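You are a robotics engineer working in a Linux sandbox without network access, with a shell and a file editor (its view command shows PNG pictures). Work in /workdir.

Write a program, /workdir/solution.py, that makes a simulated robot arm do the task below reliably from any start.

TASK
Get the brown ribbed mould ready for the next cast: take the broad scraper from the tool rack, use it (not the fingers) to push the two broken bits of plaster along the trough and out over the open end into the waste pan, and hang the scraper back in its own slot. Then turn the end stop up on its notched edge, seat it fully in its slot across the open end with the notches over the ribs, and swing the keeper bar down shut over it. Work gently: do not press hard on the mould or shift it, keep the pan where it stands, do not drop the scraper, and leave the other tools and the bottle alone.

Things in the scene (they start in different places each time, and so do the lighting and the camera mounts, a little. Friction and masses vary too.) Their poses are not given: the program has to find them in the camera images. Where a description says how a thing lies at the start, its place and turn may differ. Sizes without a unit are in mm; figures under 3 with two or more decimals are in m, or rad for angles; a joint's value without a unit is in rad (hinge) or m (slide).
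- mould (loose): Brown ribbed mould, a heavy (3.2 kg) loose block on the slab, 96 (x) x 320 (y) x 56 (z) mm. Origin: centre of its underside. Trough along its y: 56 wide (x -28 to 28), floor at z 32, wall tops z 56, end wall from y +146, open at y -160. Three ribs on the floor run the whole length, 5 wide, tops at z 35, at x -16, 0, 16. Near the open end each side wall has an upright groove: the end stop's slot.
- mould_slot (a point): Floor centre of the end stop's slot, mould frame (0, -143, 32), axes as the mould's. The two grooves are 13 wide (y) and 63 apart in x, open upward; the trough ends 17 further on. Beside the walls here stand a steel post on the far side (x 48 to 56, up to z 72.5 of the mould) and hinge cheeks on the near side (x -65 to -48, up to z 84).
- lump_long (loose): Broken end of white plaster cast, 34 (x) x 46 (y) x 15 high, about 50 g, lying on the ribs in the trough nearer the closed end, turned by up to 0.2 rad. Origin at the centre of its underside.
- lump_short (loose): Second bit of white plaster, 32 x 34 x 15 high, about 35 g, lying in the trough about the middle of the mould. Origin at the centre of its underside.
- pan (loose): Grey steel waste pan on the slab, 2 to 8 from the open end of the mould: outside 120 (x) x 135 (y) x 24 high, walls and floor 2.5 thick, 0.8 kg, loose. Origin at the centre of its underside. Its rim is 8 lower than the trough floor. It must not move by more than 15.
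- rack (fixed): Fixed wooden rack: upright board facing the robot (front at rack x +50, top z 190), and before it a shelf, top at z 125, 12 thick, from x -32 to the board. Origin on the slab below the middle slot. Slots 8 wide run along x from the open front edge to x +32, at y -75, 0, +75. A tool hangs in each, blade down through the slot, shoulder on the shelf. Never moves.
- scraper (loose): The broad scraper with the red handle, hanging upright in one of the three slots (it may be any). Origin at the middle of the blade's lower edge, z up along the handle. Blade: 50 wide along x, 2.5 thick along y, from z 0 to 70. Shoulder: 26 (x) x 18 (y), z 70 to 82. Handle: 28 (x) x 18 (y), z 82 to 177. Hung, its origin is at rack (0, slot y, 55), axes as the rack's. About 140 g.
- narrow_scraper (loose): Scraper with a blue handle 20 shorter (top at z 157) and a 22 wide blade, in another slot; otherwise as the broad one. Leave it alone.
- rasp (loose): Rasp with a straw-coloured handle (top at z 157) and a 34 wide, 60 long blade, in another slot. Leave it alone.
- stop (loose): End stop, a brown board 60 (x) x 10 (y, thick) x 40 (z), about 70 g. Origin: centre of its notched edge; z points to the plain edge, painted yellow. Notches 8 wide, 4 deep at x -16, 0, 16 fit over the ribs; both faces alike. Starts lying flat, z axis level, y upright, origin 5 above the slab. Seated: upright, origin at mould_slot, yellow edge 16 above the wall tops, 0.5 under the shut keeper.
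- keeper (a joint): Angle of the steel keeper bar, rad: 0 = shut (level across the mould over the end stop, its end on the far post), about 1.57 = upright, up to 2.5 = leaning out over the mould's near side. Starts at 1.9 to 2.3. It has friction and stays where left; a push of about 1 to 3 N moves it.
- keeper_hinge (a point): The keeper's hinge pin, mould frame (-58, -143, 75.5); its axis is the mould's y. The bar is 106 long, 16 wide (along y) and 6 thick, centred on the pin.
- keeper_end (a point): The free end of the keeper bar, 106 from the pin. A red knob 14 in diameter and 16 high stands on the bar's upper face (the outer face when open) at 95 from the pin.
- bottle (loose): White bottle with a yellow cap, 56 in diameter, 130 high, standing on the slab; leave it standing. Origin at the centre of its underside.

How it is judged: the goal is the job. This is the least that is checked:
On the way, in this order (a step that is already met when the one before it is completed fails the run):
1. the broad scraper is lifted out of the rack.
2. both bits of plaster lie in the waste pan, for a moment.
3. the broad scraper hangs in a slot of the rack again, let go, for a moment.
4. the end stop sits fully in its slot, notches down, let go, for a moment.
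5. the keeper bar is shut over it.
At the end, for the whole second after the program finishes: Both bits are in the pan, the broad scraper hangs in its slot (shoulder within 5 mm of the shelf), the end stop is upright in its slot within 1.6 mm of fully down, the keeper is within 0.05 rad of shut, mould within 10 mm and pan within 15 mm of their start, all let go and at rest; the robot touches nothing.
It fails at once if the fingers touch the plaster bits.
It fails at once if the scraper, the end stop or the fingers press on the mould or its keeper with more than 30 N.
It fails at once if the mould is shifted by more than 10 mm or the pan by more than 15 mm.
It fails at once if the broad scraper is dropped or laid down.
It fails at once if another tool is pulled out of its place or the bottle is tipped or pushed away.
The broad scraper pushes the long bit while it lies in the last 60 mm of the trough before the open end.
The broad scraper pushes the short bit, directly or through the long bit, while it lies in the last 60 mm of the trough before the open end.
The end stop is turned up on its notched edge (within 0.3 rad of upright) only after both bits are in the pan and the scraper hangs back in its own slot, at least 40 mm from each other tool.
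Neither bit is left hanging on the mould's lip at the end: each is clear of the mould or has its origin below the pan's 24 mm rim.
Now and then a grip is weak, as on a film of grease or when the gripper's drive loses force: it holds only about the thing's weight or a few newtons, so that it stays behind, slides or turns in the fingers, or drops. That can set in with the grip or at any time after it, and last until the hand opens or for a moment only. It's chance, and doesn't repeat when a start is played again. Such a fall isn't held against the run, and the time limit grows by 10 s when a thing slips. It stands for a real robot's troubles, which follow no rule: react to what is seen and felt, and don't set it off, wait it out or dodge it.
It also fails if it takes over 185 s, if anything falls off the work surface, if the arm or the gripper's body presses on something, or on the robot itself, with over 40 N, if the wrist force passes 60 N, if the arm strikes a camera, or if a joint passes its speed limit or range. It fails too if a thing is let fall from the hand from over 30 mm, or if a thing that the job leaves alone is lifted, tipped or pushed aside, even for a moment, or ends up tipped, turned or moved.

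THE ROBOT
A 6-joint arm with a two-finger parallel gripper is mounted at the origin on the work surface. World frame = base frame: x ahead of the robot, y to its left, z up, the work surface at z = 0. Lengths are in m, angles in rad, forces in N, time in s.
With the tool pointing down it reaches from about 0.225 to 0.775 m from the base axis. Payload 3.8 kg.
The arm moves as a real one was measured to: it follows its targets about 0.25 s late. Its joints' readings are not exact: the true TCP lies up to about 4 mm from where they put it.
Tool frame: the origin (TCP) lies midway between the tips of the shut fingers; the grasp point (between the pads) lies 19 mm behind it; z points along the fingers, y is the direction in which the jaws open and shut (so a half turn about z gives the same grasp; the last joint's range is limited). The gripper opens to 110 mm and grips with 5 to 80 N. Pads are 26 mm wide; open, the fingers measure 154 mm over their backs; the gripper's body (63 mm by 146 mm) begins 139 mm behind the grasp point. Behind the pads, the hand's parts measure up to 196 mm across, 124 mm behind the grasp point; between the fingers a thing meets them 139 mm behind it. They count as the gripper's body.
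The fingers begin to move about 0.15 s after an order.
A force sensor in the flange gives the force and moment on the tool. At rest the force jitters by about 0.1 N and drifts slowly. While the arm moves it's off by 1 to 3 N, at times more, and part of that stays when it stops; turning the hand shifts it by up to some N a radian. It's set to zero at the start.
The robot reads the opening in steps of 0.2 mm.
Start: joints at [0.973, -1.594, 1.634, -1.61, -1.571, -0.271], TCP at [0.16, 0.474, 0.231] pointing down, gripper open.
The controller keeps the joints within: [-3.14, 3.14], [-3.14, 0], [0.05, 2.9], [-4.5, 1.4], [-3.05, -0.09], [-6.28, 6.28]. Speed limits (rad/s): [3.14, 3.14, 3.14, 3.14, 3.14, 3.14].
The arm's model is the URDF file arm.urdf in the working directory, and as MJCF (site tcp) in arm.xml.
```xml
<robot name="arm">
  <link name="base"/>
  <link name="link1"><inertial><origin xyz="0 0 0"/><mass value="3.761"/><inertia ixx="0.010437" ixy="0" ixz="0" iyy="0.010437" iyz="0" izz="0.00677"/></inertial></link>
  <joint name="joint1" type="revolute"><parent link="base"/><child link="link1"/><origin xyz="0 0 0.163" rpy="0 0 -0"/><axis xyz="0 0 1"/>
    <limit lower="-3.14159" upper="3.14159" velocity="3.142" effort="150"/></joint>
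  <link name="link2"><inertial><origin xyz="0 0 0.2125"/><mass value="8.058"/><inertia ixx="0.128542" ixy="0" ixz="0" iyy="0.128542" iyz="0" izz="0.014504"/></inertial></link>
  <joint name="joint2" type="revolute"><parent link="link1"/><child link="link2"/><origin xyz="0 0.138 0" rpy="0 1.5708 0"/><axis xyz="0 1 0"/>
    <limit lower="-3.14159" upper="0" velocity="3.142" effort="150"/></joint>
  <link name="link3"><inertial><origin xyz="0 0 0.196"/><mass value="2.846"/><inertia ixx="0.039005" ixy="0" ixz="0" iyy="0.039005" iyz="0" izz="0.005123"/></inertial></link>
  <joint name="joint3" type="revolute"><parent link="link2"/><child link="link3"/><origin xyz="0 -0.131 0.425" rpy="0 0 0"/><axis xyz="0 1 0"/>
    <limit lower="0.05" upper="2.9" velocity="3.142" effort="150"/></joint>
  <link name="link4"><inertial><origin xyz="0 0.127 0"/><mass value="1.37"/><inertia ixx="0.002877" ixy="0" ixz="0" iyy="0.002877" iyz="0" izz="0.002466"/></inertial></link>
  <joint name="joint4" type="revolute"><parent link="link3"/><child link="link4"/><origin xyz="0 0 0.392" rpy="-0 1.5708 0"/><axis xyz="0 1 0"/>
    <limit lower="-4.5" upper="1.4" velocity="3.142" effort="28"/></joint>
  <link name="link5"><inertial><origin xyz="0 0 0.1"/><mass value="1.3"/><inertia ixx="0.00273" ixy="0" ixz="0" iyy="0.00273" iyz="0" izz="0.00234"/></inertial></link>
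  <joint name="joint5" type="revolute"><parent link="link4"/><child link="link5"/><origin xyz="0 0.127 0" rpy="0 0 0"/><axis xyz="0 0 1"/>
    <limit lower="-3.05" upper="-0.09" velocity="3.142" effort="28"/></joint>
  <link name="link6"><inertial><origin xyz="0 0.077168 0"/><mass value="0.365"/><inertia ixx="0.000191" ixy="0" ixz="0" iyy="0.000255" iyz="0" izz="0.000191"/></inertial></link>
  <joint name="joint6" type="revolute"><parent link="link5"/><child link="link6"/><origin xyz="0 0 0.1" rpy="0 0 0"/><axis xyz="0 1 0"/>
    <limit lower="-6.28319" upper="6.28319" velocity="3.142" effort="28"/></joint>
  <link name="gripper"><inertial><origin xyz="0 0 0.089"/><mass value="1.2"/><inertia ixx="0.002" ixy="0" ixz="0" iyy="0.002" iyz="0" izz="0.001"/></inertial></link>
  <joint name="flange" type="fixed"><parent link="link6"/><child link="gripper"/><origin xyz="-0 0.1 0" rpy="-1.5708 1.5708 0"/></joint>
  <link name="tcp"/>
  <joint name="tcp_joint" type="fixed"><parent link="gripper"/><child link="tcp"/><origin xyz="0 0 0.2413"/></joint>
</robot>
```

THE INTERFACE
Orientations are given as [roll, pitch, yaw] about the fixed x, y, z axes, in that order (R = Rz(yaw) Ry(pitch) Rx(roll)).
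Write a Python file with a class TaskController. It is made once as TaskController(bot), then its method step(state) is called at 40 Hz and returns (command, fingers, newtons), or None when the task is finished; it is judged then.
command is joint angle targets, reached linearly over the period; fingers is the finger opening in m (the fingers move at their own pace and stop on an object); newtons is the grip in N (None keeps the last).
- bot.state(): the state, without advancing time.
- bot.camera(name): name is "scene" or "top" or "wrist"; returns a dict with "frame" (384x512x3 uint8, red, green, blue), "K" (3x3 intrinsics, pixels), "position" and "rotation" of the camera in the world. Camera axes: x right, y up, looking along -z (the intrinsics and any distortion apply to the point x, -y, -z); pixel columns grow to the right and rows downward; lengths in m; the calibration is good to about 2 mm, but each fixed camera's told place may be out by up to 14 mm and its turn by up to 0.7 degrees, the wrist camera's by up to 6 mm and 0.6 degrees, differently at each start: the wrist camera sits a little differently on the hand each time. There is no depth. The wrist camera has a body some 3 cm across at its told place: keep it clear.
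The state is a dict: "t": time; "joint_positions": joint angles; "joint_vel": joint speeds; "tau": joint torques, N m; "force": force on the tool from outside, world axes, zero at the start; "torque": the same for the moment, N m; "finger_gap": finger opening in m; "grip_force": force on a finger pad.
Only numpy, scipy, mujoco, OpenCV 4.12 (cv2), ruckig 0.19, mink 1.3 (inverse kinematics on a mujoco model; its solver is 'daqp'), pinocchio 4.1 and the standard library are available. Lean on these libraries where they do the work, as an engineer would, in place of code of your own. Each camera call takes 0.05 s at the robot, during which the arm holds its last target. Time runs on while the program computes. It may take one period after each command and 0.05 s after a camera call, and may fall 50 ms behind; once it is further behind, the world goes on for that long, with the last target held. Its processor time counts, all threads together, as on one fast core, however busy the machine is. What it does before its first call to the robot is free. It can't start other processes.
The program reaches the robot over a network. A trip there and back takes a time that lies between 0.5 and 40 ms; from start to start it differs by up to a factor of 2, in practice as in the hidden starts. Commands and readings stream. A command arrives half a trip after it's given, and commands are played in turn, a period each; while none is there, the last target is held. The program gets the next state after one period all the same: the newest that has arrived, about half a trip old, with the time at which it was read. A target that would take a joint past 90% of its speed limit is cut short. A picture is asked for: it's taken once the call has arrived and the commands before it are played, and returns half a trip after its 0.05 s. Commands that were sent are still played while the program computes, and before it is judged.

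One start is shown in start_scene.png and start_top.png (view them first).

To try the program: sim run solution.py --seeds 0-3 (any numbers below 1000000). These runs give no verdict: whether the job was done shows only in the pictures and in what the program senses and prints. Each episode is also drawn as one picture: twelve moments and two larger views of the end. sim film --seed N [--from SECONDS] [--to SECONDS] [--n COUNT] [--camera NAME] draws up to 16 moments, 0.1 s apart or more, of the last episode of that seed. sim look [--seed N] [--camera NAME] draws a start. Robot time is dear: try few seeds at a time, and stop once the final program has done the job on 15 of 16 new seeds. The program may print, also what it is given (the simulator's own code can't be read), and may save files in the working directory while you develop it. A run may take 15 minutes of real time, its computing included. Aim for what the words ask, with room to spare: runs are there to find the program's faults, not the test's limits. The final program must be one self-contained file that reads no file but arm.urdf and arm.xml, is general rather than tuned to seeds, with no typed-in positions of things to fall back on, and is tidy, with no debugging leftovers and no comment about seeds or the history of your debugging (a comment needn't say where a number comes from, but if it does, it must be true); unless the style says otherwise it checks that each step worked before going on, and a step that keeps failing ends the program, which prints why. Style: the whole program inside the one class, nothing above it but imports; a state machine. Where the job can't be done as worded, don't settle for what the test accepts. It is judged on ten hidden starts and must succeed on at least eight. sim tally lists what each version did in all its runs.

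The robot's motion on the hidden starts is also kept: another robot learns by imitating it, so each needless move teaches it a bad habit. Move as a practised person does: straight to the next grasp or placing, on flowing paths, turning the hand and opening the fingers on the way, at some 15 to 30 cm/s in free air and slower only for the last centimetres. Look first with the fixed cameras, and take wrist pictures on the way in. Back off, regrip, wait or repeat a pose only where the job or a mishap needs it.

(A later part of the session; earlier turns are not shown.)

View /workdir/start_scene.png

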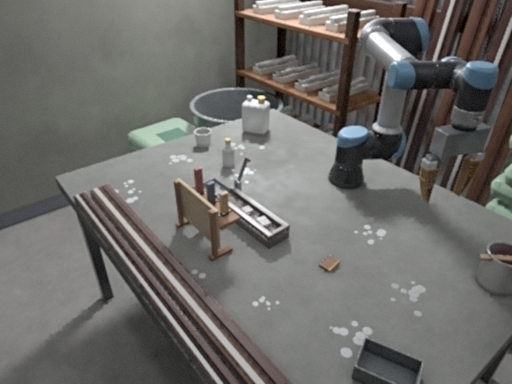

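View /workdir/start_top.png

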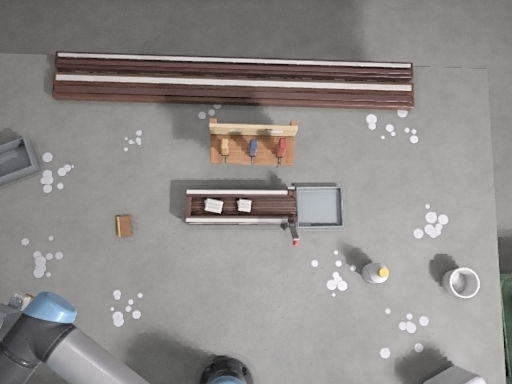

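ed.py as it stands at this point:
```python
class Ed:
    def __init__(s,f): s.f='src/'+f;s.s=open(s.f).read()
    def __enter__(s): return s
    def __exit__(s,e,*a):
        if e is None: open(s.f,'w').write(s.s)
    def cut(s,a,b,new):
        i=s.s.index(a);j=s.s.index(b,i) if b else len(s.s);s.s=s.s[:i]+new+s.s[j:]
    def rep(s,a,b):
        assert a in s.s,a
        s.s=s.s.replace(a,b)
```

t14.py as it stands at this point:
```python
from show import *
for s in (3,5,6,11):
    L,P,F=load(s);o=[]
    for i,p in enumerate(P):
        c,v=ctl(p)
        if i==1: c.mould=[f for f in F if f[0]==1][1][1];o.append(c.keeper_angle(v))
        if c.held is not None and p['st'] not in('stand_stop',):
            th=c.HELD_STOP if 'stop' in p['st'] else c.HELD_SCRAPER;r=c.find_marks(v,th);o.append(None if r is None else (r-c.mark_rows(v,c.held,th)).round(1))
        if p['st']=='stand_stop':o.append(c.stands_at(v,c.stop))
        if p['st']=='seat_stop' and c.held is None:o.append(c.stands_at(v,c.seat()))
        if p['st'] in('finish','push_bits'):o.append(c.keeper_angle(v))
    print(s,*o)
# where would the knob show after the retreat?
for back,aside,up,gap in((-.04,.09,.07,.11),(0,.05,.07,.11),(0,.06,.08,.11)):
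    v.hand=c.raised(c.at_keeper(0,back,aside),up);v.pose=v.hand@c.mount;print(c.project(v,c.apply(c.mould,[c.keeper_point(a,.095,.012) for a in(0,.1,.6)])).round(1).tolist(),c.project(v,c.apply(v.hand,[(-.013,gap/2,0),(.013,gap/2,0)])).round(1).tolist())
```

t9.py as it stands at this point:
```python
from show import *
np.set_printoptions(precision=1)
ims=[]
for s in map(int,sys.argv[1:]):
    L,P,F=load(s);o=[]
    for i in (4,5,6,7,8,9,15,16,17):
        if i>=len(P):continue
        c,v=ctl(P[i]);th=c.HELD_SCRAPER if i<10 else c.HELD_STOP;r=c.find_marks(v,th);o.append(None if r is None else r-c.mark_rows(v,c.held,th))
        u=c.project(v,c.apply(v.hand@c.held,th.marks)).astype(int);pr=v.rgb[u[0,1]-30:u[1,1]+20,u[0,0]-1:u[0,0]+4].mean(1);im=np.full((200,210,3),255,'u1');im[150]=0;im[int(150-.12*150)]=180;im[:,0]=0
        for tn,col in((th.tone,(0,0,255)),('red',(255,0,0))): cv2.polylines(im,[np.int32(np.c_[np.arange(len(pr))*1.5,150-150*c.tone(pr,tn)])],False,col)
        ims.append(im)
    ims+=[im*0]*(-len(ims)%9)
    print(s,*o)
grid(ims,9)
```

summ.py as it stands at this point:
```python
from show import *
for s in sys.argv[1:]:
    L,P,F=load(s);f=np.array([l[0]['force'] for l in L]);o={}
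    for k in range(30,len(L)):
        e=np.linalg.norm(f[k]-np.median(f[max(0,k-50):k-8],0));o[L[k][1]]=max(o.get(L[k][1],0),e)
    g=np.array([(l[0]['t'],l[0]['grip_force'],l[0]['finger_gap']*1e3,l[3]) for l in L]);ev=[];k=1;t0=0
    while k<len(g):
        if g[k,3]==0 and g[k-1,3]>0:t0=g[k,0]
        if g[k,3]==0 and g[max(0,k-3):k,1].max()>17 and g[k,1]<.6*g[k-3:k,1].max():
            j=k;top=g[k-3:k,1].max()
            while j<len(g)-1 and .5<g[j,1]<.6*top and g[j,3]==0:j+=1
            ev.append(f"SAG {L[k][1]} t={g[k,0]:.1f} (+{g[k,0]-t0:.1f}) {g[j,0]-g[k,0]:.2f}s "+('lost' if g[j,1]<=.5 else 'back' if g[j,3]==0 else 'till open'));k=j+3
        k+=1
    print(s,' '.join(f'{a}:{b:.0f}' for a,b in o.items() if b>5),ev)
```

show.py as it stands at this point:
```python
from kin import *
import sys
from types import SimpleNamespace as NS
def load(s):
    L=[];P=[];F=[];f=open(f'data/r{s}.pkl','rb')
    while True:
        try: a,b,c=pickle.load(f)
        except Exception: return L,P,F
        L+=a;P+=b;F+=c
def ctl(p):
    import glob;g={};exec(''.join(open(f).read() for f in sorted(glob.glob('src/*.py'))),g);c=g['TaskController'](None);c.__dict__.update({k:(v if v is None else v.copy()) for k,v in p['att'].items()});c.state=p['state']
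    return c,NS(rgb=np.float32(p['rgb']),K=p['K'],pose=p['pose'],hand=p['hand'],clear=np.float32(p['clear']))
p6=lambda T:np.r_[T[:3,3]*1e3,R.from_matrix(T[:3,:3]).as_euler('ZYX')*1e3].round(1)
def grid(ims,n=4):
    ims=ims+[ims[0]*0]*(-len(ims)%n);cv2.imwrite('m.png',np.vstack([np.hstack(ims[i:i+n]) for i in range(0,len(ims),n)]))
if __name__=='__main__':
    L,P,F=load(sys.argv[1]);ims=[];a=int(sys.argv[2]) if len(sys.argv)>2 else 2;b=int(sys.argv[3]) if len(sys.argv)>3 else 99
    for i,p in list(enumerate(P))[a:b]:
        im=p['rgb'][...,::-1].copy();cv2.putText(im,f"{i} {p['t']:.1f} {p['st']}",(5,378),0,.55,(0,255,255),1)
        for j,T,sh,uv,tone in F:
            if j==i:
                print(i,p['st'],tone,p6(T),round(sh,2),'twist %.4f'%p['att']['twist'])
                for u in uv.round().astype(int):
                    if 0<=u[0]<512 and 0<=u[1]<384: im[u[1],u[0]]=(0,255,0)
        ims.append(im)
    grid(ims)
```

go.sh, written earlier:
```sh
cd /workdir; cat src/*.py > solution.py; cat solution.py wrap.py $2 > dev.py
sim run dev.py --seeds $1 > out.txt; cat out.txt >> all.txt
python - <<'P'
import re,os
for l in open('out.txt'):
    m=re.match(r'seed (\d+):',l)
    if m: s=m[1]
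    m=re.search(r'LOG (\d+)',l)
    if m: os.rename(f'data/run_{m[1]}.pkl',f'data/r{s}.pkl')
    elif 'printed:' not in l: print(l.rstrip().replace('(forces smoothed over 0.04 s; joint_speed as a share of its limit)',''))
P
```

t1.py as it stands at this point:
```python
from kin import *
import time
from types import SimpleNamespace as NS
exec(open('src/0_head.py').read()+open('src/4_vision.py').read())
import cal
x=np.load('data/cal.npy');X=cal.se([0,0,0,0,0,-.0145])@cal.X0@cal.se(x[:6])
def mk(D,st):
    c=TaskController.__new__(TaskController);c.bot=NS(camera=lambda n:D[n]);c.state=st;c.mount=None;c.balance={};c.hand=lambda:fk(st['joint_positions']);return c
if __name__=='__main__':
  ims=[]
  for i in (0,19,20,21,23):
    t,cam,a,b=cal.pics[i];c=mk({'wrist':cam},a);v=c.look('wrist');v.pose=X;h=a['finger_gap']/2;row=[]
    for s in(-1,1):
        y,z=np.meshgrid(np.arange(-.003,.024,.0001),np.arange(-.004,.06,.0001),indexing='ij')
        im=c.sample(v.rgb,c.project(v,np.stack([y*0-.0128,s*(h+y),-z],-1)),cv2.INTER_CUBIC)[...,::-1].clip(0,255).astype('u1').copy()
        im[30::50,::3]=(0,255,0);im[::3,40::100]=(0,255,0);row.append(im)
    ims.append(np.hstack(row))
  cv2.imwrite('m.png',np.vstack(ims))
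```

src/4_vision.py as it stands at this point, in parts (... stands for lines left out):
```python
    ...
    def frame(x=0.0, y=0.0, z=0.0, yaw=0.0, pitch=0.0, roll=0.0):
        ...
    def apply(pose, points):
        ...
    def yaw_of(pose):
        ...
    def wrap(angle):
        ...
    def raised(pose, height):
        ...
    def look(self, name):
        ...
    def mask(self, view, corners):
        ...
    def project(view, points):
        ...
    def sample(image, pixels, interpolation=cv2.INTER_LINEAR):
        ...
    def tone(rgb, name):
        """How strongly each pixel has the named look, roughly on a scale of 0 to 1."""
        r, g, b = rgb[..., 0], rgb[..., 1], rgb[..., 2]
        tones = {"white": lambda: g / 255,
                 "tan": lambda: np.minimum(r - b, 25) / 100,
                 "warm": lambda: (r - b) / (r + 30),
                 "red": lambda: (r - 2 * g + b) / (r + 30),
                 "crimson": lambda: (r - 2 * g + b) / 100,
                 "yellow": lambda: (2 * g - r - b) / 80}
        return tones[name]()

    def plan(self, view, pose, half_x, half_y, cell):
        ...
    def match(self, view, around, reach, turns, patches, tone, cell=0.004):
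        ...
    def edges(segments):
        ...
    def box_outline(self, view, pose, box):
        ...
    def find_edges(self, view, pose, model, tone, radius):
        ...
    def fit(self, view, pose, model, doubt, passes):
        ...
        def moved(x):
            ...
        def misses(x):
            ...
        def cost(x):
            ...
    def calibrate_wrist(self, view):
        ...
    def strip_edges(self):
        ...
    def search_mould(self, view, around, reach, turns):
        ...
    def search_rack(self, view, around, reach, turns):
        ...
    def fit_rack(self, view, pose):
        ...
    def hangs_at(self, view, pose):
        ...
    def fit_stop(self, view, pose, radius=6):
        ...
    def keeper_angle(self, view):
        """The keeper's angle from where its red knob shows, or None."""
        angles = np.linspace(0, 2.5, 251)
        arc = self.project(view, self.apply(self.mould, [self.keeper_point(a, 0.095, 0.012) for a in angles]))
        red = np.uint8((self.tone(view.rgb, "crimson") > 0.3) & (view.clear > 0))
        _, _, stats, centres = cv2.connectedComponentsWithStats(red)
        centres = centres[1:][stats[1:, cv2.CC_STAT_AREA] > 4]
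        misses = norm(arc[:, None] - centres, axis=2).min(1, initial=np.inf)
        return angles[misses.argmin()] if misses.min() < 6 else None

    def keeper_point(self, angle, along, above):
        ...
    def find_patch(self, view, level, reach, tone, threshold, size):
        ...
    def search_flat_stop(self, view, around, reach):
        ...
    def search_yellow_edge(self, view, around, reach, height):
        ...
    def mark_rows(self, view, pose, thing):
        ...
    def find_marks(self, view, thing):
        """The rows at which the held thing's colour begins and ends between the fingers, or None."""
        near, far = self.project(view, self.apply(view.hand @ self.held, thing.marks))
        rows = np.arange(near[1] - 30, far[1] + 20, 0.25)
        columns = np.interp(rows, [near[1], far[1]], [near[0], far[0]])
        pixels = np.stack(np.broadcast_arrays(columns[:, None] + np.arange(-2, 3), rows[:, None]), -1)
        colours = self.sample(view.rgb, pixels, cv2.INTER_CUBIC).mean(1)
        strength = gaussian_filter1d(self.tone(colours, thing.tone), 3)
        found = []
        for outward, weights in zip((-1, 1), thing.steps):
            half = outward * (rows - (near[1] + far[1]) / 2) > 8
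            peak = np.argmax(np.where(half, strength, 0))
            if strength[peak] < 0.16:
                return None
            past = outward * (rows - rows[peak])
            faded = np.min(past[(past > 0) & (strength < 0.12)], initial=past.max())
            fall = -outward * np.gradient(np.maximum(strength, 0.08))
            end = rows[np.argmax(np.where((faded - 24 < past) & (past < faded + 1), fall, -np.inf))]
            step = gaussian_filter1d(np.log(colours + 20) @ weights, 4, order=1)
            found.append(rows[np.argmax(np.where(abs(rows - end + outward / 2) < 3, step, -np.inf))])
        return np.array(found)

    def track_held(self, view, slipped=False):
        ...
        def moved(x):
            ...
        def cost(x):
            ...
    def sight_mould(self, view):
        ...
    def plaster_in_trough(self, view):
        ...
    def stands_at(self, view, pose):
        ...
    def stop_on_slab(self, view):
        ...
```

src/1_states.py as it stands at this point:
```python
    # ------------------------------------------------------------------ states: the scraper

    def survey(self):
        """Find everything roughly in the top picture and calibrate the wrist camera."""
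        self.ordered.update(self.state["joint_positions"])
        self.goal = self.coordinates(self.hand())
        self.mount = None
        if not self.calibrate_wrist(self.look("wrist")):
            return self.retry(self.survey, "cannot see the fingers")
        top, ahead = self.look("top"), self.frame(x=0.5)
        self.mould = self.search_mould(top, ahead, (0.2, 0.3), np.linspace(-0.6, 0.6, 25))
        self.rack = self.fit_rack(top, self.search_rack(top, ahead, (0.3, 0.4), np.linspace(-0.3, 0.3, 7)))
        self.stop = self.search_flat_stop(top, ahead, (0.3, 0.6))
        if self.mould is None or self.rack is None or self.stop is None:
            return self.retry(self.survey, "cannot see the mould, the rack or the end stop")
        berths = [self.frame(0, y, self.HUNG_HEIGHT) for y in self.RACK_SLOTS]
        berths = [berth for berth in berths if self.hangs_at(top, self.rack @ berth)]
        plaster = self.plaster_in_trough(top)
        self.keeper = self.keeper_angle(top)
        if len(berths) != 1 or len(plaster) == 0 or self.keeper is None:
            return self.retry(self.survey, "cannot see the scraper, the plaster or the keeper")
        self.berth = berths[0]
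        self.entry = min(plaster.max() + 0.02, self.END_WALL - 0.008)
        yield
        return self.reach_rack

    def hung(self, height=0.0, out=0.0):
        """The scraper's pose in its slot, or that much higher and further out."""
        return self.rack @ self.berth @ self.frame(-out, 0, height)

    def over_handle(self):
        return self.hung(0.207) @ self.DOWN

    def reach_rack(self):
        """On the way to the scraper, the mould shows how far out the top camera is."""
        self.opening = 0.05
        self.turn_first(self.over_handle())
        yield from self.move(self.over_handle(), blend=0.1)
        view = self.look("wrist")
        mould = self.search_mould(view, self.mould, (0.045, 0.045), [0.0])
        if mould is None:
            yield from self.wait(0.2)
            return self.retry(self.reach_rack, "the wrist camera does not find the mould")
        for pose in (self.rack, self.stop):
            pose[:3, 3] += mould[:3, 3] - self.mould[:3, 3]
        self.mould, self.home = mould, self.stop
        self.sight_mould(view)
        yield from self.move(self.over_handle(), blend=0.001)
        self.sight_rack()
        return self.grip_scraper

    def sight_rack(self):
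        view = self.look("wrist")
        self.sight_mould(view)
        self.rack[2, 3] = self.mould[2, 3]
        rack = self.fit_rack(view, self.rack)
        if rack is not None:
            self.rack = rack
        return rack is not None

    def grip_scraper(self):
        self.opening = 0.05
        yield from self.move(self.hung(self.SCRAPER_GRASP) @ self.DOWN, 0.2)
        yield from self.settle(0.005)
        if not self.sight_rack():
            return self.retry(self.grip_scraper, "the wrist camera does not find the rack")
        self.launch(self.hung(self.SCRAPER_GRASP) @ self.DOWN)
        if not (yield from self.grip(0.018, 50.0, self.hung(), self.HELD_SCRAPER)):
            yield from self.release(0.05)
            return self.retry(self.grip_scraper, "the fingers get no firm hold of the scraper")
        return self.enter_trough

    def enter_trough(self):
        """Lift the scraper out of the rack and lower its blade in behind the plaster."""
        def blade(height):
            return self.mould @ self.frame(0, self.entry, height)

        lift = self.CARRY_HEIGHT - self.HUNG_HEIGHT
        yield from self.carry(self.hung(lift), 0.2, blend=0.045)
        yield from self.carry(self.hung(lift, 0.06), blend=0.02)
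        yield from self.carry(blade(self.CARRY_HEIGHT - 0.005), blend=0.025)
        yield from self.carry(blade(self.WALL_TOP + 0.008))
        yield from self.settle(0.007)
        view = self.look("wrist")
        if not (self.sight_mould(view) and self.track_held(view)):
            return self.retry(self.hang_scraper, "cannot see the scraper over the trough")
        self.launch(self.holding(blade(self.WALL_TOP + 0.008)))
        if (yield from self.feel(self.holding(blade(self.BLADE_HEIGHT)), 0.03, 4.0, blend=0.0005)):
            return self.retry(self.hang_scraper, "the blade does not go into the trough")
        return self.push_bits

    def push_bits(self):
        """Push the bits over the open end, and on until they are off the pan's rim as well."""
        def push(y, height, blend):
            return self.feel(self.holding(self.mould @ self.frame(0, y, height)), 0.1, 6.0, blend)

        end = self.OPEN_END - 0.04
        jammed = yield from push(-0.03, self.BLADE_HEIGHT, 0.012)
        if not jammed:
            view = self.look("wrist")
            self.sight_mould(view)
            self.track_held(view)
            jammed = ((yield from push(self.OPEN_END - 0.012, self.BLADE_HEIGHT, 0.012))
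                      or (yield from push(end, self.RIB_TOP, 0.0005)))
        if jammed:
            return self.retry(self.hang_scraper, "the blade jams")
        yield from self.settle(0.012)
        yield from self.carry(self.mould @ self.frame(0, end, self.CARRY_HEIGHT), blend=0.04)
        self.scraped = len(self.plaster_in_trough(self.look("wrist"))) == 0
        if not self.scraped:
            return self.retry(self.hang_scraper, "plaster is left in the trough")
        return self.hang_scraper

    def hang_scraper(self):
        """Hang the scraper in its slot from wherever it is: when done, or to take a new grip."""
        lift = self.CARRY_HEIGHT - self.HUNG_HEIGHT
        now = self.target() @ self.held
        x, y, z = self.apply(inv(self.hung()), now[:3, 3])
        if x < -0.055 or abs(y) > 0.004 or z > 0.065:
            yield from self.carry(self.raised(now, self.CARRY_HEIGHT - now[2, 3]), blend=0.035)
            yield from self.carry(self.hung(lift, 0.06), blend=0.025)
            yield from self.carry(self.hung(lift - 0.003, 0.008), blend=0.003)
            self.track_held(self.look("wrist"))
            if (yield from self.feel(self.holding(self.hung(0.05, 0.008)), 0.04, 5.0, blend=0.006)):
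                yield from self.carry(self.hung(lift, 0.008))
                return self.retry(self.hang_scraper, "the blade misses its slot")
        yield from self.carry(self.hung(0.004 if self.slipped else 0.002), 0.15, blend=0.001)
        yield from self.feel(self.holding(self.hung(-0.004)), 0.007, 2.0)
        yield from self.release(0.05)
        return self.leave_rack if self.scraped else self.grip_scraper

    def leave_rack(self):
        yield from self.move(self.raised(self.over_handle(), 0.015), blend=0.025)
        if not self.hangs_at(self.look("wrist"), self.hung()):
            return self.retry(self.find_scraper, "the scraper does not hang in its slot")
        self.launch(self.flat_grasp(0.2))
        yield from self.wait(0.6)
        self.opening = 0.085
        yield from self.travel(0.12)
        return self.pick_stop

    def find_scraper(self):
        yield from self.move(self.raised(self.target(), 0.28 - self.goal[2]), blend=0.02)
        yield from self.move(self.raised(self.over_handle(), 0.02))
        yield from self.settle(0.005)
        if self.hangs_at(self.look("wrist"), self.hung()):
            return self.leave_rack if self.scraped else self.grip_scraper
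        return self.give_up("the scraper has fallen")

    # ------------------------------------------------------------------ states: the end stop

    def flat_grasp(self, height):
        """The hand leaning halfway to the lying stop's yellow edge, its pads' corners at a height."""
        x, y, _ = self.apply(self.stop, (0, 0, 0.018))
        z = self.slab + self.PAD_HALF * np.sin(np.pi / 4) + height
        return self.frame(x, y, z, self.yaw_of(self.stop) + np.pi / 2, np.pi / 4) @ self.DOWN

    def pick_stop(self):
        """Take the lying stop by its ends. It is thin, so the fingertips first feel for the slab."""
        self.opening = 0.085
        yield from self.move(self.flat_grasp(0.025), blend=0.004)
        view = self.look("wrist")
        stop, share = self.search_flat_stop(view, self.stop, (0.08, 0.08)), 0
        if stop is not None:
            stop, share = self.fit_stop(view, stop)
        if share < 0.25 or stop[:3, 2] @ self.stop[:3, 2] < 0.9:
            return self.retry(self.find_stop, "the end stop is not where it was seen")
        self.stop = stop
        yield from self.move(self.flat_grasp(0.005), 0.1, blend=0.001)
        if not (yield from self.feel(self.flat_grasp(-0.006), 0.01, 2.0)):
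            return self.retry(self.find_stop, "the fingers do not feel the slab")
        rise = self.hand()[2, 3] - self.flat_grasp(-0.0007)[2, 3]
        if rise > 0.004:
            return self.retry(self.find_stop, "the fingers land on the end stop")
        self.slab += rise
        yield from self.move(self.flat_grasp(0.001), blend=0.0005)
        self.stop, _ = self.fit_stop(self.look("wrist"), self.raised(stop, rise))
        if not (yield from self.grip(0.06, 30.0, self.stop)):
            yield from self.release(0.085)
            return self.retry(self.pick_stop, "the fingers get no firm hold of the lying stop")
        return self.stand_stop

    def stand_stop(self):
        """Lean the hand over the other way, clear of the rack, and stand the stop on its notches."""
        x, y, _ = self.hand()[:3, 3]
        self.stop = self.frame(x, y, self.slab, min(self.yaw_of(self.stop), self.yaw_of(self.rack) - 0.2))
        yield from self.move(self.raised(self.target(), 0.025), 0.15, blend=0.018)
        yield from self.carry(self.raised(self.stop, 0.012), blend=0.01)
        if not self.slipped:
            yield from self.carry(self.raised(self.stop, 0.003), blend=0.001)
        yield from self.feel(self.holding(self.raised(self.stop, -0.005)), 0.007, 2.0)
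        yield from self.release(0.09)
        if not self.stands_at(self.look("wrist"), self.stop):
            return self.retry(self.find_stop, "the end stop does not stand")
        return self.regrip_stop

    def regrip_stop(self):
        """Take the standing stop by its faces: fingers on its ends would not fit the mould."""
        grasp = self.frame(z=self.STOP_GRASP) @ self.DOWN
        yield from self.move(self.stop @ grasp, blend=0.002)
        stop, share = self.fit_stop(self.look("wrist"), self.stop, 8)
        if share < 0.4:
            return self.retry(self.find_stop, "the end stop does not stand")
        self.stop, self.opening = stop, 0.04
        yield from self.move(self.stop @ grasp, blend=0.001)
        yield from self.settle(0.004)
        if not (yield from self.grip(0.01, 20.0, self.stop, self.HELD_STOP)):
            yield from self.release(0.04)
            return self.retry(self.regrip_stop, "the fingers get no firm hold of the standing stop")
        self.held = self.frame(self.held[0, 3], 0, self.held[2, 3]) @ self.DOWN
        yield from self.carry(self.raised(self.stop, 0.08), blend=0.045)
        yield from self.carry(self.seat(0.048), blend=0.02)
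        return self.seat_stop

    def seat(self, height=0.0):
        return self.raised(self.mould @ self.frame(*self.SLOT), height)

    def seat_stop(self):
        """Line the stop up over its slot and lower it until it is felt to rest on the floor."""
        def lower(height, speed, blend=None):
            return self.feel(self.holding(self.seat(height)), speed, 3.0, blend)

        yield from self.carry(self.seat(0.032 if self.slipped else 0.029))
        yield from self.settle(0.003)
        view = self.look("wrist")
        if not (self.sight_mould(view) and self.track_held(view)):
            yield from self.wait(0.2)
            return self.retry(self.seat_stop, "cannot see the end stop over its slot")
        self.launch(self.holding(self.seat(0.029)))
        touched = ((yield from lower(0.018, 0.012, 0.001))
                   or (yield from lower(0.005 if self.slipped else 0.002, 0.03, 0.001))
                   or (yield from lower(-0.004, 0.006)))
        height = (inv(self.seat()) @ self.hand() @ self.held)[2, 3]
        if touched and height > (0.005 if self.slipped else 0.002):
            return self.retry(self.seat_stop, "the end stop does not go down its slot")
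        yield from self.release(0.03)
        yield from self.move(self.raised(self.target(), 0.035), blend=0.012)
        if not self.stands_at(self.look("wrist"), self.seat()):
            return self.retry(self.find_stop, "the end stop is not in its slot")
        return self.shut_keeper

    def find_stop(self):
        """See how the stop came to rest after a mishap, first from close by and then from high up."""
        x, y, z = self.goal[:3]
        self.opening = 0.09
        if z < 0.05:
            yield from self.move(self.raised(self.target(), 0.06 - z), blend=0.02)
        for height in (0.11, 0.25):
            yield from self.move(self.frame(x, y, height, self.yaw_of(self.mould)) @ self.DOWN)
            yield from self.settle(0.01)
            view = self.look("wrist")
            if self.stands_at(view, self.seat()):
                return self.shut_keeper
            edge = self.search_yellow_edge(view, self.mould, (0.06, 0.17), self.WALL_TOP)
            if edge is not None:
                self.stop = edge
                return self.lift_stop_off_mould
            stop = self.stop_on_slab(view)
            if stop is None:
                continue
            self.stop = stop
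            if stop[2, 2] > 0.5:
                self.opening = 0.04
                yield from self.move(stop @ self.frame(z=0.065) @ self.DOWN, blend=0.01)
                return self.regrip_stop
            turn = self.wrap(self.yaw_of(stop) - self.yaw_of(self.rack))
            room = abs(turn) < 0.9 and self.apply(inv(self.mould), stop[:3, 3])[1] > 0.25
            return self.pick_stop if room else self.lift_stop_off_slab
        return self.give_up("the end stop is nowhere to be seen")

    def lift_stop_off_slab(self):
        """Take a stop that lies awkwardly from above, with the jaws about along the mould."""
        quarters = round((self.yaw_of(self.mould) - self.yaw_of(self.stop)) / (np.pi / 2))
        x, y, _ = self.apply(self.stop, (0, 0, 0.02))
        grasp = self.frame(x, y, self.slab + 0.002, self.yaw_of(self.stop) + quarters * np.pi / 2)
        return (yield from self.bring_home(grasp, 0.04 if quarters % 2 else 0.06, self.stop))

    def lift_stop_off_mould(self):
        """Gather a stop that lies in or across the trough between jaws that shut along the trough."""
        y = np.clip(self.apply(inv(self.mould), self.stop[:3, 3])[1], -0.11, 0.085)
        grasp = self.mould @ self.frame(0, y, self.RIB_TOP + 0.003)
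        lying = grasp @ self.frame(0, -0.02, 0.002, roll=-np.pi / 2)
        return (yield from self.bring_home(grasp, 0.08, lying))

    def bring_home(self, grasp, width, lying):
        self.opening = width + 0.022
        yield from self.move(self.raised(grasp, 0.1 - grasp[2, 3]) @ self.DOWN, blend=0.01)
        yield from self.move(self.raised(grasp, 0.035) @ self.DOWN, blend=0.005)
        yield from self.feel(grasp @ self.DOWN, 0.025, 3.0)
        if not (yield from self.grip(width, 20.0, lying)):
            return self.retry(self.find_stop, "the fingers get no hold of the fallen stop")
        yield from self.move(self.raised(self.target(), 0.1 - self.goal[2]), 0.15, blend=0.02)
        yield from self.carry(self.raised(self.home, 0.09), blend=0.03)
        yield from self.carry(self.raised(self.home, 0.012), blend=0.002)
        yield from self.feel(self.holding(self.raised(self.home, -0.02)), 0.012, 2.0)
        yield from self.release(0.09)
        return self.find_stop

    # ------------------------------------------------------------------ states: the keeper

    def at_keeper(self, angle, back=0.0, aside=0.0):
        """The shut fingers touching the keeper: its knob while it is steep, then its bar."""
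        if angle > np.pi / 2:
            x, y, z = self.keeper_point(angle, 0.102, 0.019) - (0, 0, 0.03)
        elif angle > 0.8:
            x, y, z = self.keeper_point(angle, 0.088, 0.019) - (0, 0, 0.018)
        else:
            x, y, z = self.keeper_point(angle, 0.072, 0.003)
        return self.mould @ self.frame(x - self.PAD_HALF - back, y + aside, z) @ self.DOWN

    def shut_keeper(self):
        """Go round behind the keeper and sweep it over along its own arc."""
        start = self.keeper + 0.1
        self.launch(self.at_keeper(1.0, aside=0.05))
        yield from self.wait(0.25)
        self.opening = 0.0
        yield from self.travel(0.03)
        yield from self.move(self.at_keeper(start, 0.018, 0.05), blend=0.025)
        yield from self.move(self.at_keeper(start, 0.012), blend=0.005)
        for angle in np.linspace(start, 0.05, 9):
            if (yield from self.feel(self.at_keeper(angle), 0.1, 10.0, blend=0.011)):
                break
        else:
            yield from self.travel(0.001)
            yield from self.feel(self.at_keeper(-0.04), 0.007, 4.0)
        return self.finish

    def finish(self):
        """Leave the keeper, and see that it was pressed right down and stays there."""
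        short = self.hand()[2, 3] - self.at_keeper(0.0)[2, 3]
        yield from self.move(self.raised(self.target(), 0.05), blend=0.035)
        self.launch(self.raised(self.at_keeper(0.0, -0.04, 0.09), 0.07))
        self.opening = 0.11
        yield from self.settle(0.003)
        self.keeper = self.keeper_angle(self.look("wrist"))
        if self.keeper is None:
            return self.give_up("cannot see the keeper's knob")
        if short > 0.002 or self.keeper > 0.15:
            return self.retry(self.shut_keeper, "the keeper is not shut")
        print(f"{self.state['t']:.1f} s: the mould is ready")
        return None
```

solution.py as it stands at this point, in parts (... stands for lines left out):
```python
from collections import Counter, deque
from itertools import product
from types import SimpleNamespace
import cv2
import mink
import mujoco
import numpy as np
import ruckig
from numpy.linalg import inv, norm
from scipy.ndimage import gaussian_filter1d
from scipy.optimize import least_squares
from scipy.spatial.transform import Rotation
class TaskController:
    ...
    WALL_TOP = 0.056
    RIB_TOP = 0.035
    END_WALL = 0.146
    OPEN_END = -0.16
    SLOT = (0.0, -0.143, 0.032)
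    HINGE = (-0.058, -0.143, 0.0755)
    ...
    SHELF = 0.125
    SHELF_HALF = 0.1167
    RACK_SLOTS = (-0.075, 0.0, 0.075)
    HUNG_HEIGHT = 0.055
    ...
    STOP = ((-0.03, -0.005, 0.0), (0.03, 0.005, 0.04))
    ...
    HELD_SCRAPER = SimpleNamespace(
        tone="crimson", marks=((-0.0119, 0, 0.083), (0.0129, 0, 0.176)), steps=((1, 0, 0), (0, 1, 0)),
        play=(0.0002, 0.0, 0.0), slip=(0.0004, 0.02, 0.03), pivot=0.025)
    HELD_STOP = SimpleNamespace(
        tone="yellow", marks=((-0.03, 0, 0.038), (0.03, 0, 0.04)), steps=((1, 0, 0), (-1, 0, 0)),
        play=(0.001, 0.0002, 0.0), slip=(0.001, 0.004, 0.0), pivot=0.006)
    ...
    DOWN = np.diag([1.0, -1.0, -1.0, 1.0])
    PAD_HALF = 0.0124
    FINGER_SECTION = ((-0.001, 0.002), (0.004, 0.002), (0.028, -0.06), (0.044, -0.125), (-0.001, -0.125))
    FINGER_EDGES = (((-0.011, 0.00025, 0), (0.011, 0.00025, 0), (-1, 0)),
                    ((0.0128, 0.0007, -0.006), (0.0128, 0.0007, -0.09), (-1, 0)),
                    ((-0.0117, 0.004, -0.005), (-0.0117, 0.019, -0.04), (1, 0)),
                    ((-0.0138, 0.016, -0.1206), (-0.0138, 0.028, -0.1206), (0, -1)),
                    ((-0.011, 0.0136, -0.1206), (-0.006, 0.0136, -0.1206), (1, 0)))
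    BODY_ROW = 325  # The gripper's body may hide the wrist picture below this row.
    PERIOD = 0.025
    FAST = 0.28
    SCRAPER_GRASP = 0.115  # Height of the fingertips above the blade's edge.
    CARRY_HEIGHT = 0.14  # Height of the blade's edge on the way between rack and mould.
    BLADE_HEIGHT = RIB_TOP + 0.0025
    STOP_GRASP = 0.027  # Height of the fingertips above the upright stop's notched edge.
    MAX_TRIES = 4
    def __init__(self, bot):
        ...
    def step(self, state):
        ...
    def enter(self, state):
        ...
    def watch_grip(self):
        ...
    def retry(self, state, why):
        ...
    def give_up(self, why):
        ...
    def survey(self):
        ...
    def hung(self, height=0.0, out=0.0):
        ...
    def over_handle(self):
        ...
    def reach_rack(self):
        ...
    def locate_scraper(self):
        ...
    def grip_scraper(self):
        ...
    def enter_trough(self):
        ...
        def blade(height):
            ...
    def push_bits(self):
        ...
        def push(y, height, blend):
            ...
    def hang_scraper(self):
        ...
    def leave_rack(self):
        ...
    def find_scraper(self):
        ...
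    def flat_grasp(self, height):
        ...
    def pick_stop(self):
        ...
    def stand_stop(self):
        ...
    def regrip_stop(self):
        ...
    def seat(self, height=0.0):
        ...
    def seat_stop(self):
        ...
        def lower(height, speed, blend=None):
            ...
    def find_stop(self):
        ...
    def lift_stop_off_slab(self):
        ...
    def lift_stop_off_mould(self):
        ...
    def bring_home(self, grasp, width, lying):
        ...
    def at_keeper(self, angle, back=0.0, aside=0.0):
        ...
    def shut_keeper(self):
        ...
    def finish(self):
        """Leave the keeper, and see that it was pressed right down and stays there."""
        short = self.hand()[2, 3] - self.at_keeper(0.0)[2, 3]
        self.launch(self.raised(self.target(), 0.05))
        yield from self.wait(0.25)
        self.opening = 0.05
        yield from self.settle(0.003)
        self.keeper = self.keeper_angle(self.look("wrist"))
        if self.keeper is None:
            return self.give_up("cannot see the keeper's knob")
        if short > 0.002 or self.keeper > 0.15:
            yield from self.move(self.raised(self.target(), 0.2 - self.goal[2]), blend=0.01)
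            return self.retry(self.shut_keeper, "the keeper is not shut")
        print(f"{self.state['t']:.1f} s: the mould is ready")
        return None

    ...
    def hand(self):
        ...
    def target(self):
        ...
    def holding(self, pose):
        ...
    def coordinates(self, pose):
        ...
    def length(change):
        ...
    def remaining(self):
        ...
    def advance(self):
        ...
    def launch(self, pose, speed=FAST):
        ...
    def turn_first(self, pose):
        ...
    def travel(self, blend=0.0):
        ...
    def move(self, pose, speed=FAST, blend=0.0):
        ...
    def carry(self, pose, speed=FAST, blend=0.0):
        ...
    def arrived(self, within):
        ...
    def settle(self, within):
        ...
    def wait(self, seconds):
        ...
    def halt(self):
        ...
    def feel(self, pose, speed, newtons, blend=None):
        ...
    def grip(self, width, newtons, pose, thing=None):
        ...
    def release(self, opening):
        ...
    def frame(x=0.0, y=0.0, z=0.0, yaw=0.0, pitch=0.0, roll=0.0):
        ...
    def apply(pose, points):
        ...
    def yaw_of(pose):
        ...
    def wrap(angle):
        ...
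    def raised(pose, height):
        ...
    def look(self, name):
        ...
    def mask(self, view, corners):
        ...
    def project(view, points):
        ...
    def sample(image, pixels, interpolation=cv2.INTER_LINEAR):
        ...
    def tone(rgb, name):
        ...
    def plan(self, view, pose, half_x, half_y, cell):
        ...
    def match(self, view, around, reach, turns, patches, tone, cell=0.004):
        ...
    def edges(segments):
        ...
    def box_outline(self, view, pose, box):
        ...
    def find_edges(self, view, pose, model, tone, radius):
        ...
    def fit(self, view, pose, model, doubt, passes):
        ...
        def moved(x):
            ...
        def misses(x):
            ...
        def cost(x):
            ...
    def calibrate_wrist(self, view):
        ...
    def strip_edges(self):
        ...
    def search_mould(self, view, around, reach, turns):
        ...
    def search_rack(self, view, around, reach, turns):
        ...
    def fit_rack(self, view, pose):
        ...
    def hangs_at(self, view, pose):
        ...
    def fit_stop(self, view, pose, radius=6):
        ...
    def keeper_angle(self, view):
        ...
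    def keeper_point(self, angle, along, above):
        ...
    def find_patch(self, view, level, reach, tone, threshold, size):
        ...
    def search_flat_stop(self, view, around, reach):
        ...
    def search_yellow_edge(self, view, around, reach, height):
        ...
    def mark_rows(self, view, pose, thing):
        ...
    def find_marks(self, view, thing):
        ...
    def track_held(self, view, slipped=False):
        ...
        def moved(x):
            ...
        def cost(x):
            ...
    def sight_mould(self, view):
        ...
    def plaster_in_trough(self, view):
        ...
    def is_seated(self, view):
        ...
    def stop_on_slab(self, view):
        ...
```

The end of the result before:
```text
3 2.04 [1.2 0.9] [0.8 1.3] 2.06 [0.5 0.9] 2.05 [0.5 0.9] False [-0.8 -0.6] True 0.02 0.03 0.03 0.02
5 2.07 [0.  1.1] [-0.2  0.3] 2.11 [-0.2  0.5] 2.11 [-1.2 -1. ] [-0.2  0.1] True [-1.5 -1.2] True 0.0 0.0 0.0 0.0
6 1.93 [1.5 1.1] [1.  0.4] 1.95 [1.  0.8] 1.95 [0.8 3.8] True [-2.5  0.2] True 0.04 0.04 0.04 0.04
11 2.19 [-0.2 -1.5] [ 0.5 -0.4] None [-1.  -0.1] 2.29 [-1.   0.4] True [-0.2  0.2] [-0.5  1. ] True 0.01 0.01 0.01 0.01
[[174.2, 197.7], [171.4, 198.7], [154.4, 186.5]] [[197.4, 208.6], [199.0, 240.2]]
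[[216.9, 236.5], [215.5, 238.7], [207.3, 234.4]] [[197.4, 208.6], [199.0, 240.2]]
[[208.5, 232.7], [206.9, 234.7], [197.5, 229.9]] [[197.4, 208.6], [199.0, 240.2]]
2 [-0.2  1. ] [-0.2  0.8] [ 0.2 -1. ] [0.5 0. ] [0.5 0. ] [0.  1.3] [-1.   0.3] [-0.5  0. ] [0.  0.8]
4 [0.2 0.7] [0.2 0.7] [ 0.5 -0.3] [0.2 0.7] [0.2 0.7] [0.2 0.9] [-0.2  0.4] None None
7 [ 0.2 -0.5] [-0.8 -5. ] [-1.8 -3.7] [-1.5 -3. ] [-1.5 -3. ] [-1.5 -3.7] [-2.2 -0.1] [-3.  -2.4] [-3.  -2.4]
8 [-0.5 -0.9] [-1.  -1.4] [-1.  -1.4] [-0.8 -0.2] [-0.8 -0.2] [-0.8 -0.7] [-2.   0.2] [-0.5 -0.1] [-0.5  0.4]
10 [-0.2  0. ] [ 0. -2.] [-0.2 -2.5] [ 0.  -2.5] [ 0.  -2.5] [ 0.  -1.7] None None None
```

```bash
cd /workdir; python - <<'E'
from ed import Ed
with Ed('4_vision.py') as e:
    e.rep('(2 * g - r - b) / 80','(g - b) / (r + 30)')
    e.rep("np.argmax(np.where(abs(rows - end + outward / 2) < 3, step, -np.inf))","np.argmax(step * np.exp(-((rows - end + outward) / 3) ** 2))")
    e.rep("        return angles[misses.argmin()] if","        # From straight above, two low angles look alike: the slight bias picks the lower one.\n        return angles[np.argmin(misses + 3 * angles)] if")
with Ed('1_states.py') as e:
    e.rep("""        yield from self.move(self.raised(self.target(), 0.05), blend=0.035)
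        self.launch(self.raised(self.at_keeper(0.0, -0.04, 0.09), 0.07))
        self.opening = 0.11
""","""        self.launch(self.raised(self.target(), 0.05))
        yield from self.wait(0.25)
        self.opening = 0.05
""")
    e.rep("self.hung(0.004 if self.slipped","self.hung(0.005 if self.slipped")
E
sed -i '/^# where/,$d' t14.py; python t14.py; python t9.py 2 4 7 8 10; bash go.sh 11-18; python summ.py {11..18}
```

```text
3 2.0300000000000002 [1.5 0.9] [1.  1.3] 2.06 [0.8 0.9] 2.05 [0.8 0.9] True [-1.  -0.8] True 0.02 0.03 0.03 0.02
5 2.07 [0.  0.8] [-0.2  0. ] 2.11 [-0.2  0.3] 2.11 [-1.  -1.2] [ 0.  -0.2] True [-1.5 -1.2] True 0.0 0.0 0.0 0.0
6 1.93 [1.8 1.1] [1.  0.4] 1.95 [1.  0.8] 1.95 [0.5 0.3] True [-2.  -0.1] True 0.04 0.04 0.04 0.04
11 2.18 [ 0.  -1.5] [ 0.5 -0.6] None [-0.8  0.1] 2.29 [-0.8  0.1] True [-0.5  0.2] [-1.   1.2] True 0.01 0.01 0.01 0.01
2 [-0.2  0.8] [0.  0.5] [ 0.2 -0.7] [0.5 0.3] [0.5 0.3] [0.  1.3] [0.  0.3] [ 0.2 -0.2] [-0.8  1. ]
4 [0.5 0.4] [0.5 0.7] [ 0.5 -0.1] [0.5 0.7] [0.5 0.7] [0.5 0.7] [-0.5  0.4] [24.2  5.9] None
7 [ 0.5 -0.2] [-0.5 -4.5] [-1.5 -3.7] [-1.5 -3. ] [-1.2 -3. ] [-1.2 -3.5] [-2.5 -0.1] [-3.  -2.4] [-3.2 -2.1]
8 [ 0.  -0.7] [-0.5 -0.9] [-0.8 -1.2] [-0.5 -0.2] [-0.5 -0.2] [-0.5 -0.4] [-1.5  0.2] [-0.5 -0.1] [-1.   0.7]
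10 [0.2 0.3] [ 0.  -1.7] [ 0.  -2.2] [ 0. -2.] [ 0. -2.] [ 0.2 -1.5] [20.8 -3.6] None [19.8 -3.4]
seed 11: ran (40.36 s)
  peaks : {'wrist_N': 11.72, 'joint_speed': 0.67}
    38.9 s: the mould is ready
seed 12: ran (38.89 s)
  peaks : {'wrist_N': 11.4, 'joint_speed': 0.66}
    37.5 s: the mould is ready
seed 13: ran (40.17 s)
  peaks : {'wrist_N': 11.24, 'joint_speed': 0.66}
    38.8 s: the mould is ready
seed 14: ran (40.35 s)
  peaks : {'wrist_N': 11.39, 'joint_speed': 0.64}
    2.3 s: the wrist camera does not find the mould; trying again
    2.6 s: the wrist camera does not find the mould; trying again
    39.0 s: the mould is ready
seed 15: ran (39.94 s)
  peaks : {'wrist_N': 12.06, 'joint_speed': 0.66}
    38.5 s: the mould is ready
seed 16: ran (41.27 s)
  peaks : {'wrist_N': 11.86, 'joint_speed': 0.67}
    39.9 s: the mould is ready
seed 17: ran (40.51 s)
  peaks : {'wrist_N': 10.58, 'joint_speed': 0.68}
    39.1 s: the mould is ready
seed 18: ran (41.61 s)
  peaks : {'wrist_N': 9.56, 'joint_speed': 0.67}
    40.2 s: the mould is ready
8 run
11 hang_scraper:12 pick_stop:8 stand_stop:10 seat_stop:11 shut_keeper:5 finish:12 []
12 hang_scraper:13 pick_stop:7 stand_stop:9 seat_stop:11 finish:11 []
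13 hang_scraper:13 leave_rack:7 pick_stop:7 stand_stop:8 seat_stop:9 shut_keeper:5 finish:11 []
14 hang_scraper:13 pick_stop:7 stand_stop:9 seat_stop:10 finish:11 []
15 hang_scraper:11 pick_stop:7 stand_stop:8 seat_stop:10 shut_keeper:5 finish:12 []
16 reach_rack:6 hang_scraper:12 leave_rack:5 pick_stop:8 stand_stop:11 regrip_stop:5 seat_stop:11 finish:12 []
17 hang_scraper:14 pick_stop:7 stand_stop:9 seat_stop:10 finish:10 []
18 hang_scraper:12 pick_stop:8 seat_stop:11 finish:7 ['SAG stand_stop t=21.3 (+0.5) 4.05s till open']
```

```bash
cd /workdir; cat > fin.py <<'E'
from show import *
ims=[]
for s in sys.argv[1:]:
    L,P,F=load(s)
    for st,x0,y0 in(('leave_rack',130,110),('finish',60,110)):
        p=([p for p in P if p['st']==st] or P)[-1];im=cv2.resize(p['rgb'][y0:y0+170,x0:x0+240,::-1],None,fx=1.35,fy=1.35);cv2.putText(im,s,(3,15),0,.5,(0,255,255));ims.append(im)
grid(ims,6)
E
python show.py 14 2 6; cp m.png m2.png; python fin.py {11..18}; ls -t pics | head -3
```

View /workdir/m.png

View /workdir/m2.png

```text
2 reach_rack white [537.7 -10.7   0.  -60.4   0.    0. ] 0.75 twist 0.0160
2 reach_rack white [537.7 -10.7   0.  -60.4   0.    0. ] 0.0 twist 0.0160
3 reach_rack white [538.4 -10.7   0.  -62.2   0.    0. ] 0.8 twist 0.0160
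3 reach_rack white [538.4 -10.7   0.  -62.2   0.    0. ] 0.0 twist 0.0160
4 reach_rack white [536.9 -42.7   0.  -62.6   0.    0. ] 0.92 twist 0.0160
4 reach_rack white [535.3 -67.9   0.  -62.6   0.    0. ] 0.33 twist 0.0160
4 reach_rack white [535.3 -67.9   0.  -62.5   0.    0. ] 0.9 twist 0.0160
4 reach_rack white [535.2 -67.8   0.6 -62.4   0.    0. ] 0.81 twist 0.0160
5 reach_rack white [535.7 -67.8   0.6 -62.1   0.    0. ] 0.97 twist 0.0160
5 reach_rack white [535.7 -67.6   0.5 -62.2   0.    0. ] 0.86 twist 0.0160
5 reach_rack warm [627.2  76.4   0.5 -12.1   0.    0. ] 0.78 twist 0.0160
5 reach_rack None [627.1  76.    0.5 -13.9   0.    0. ] 0.69 twist 0.0160
film_58_18.png
film_58_17.png
film_58_16.png
```

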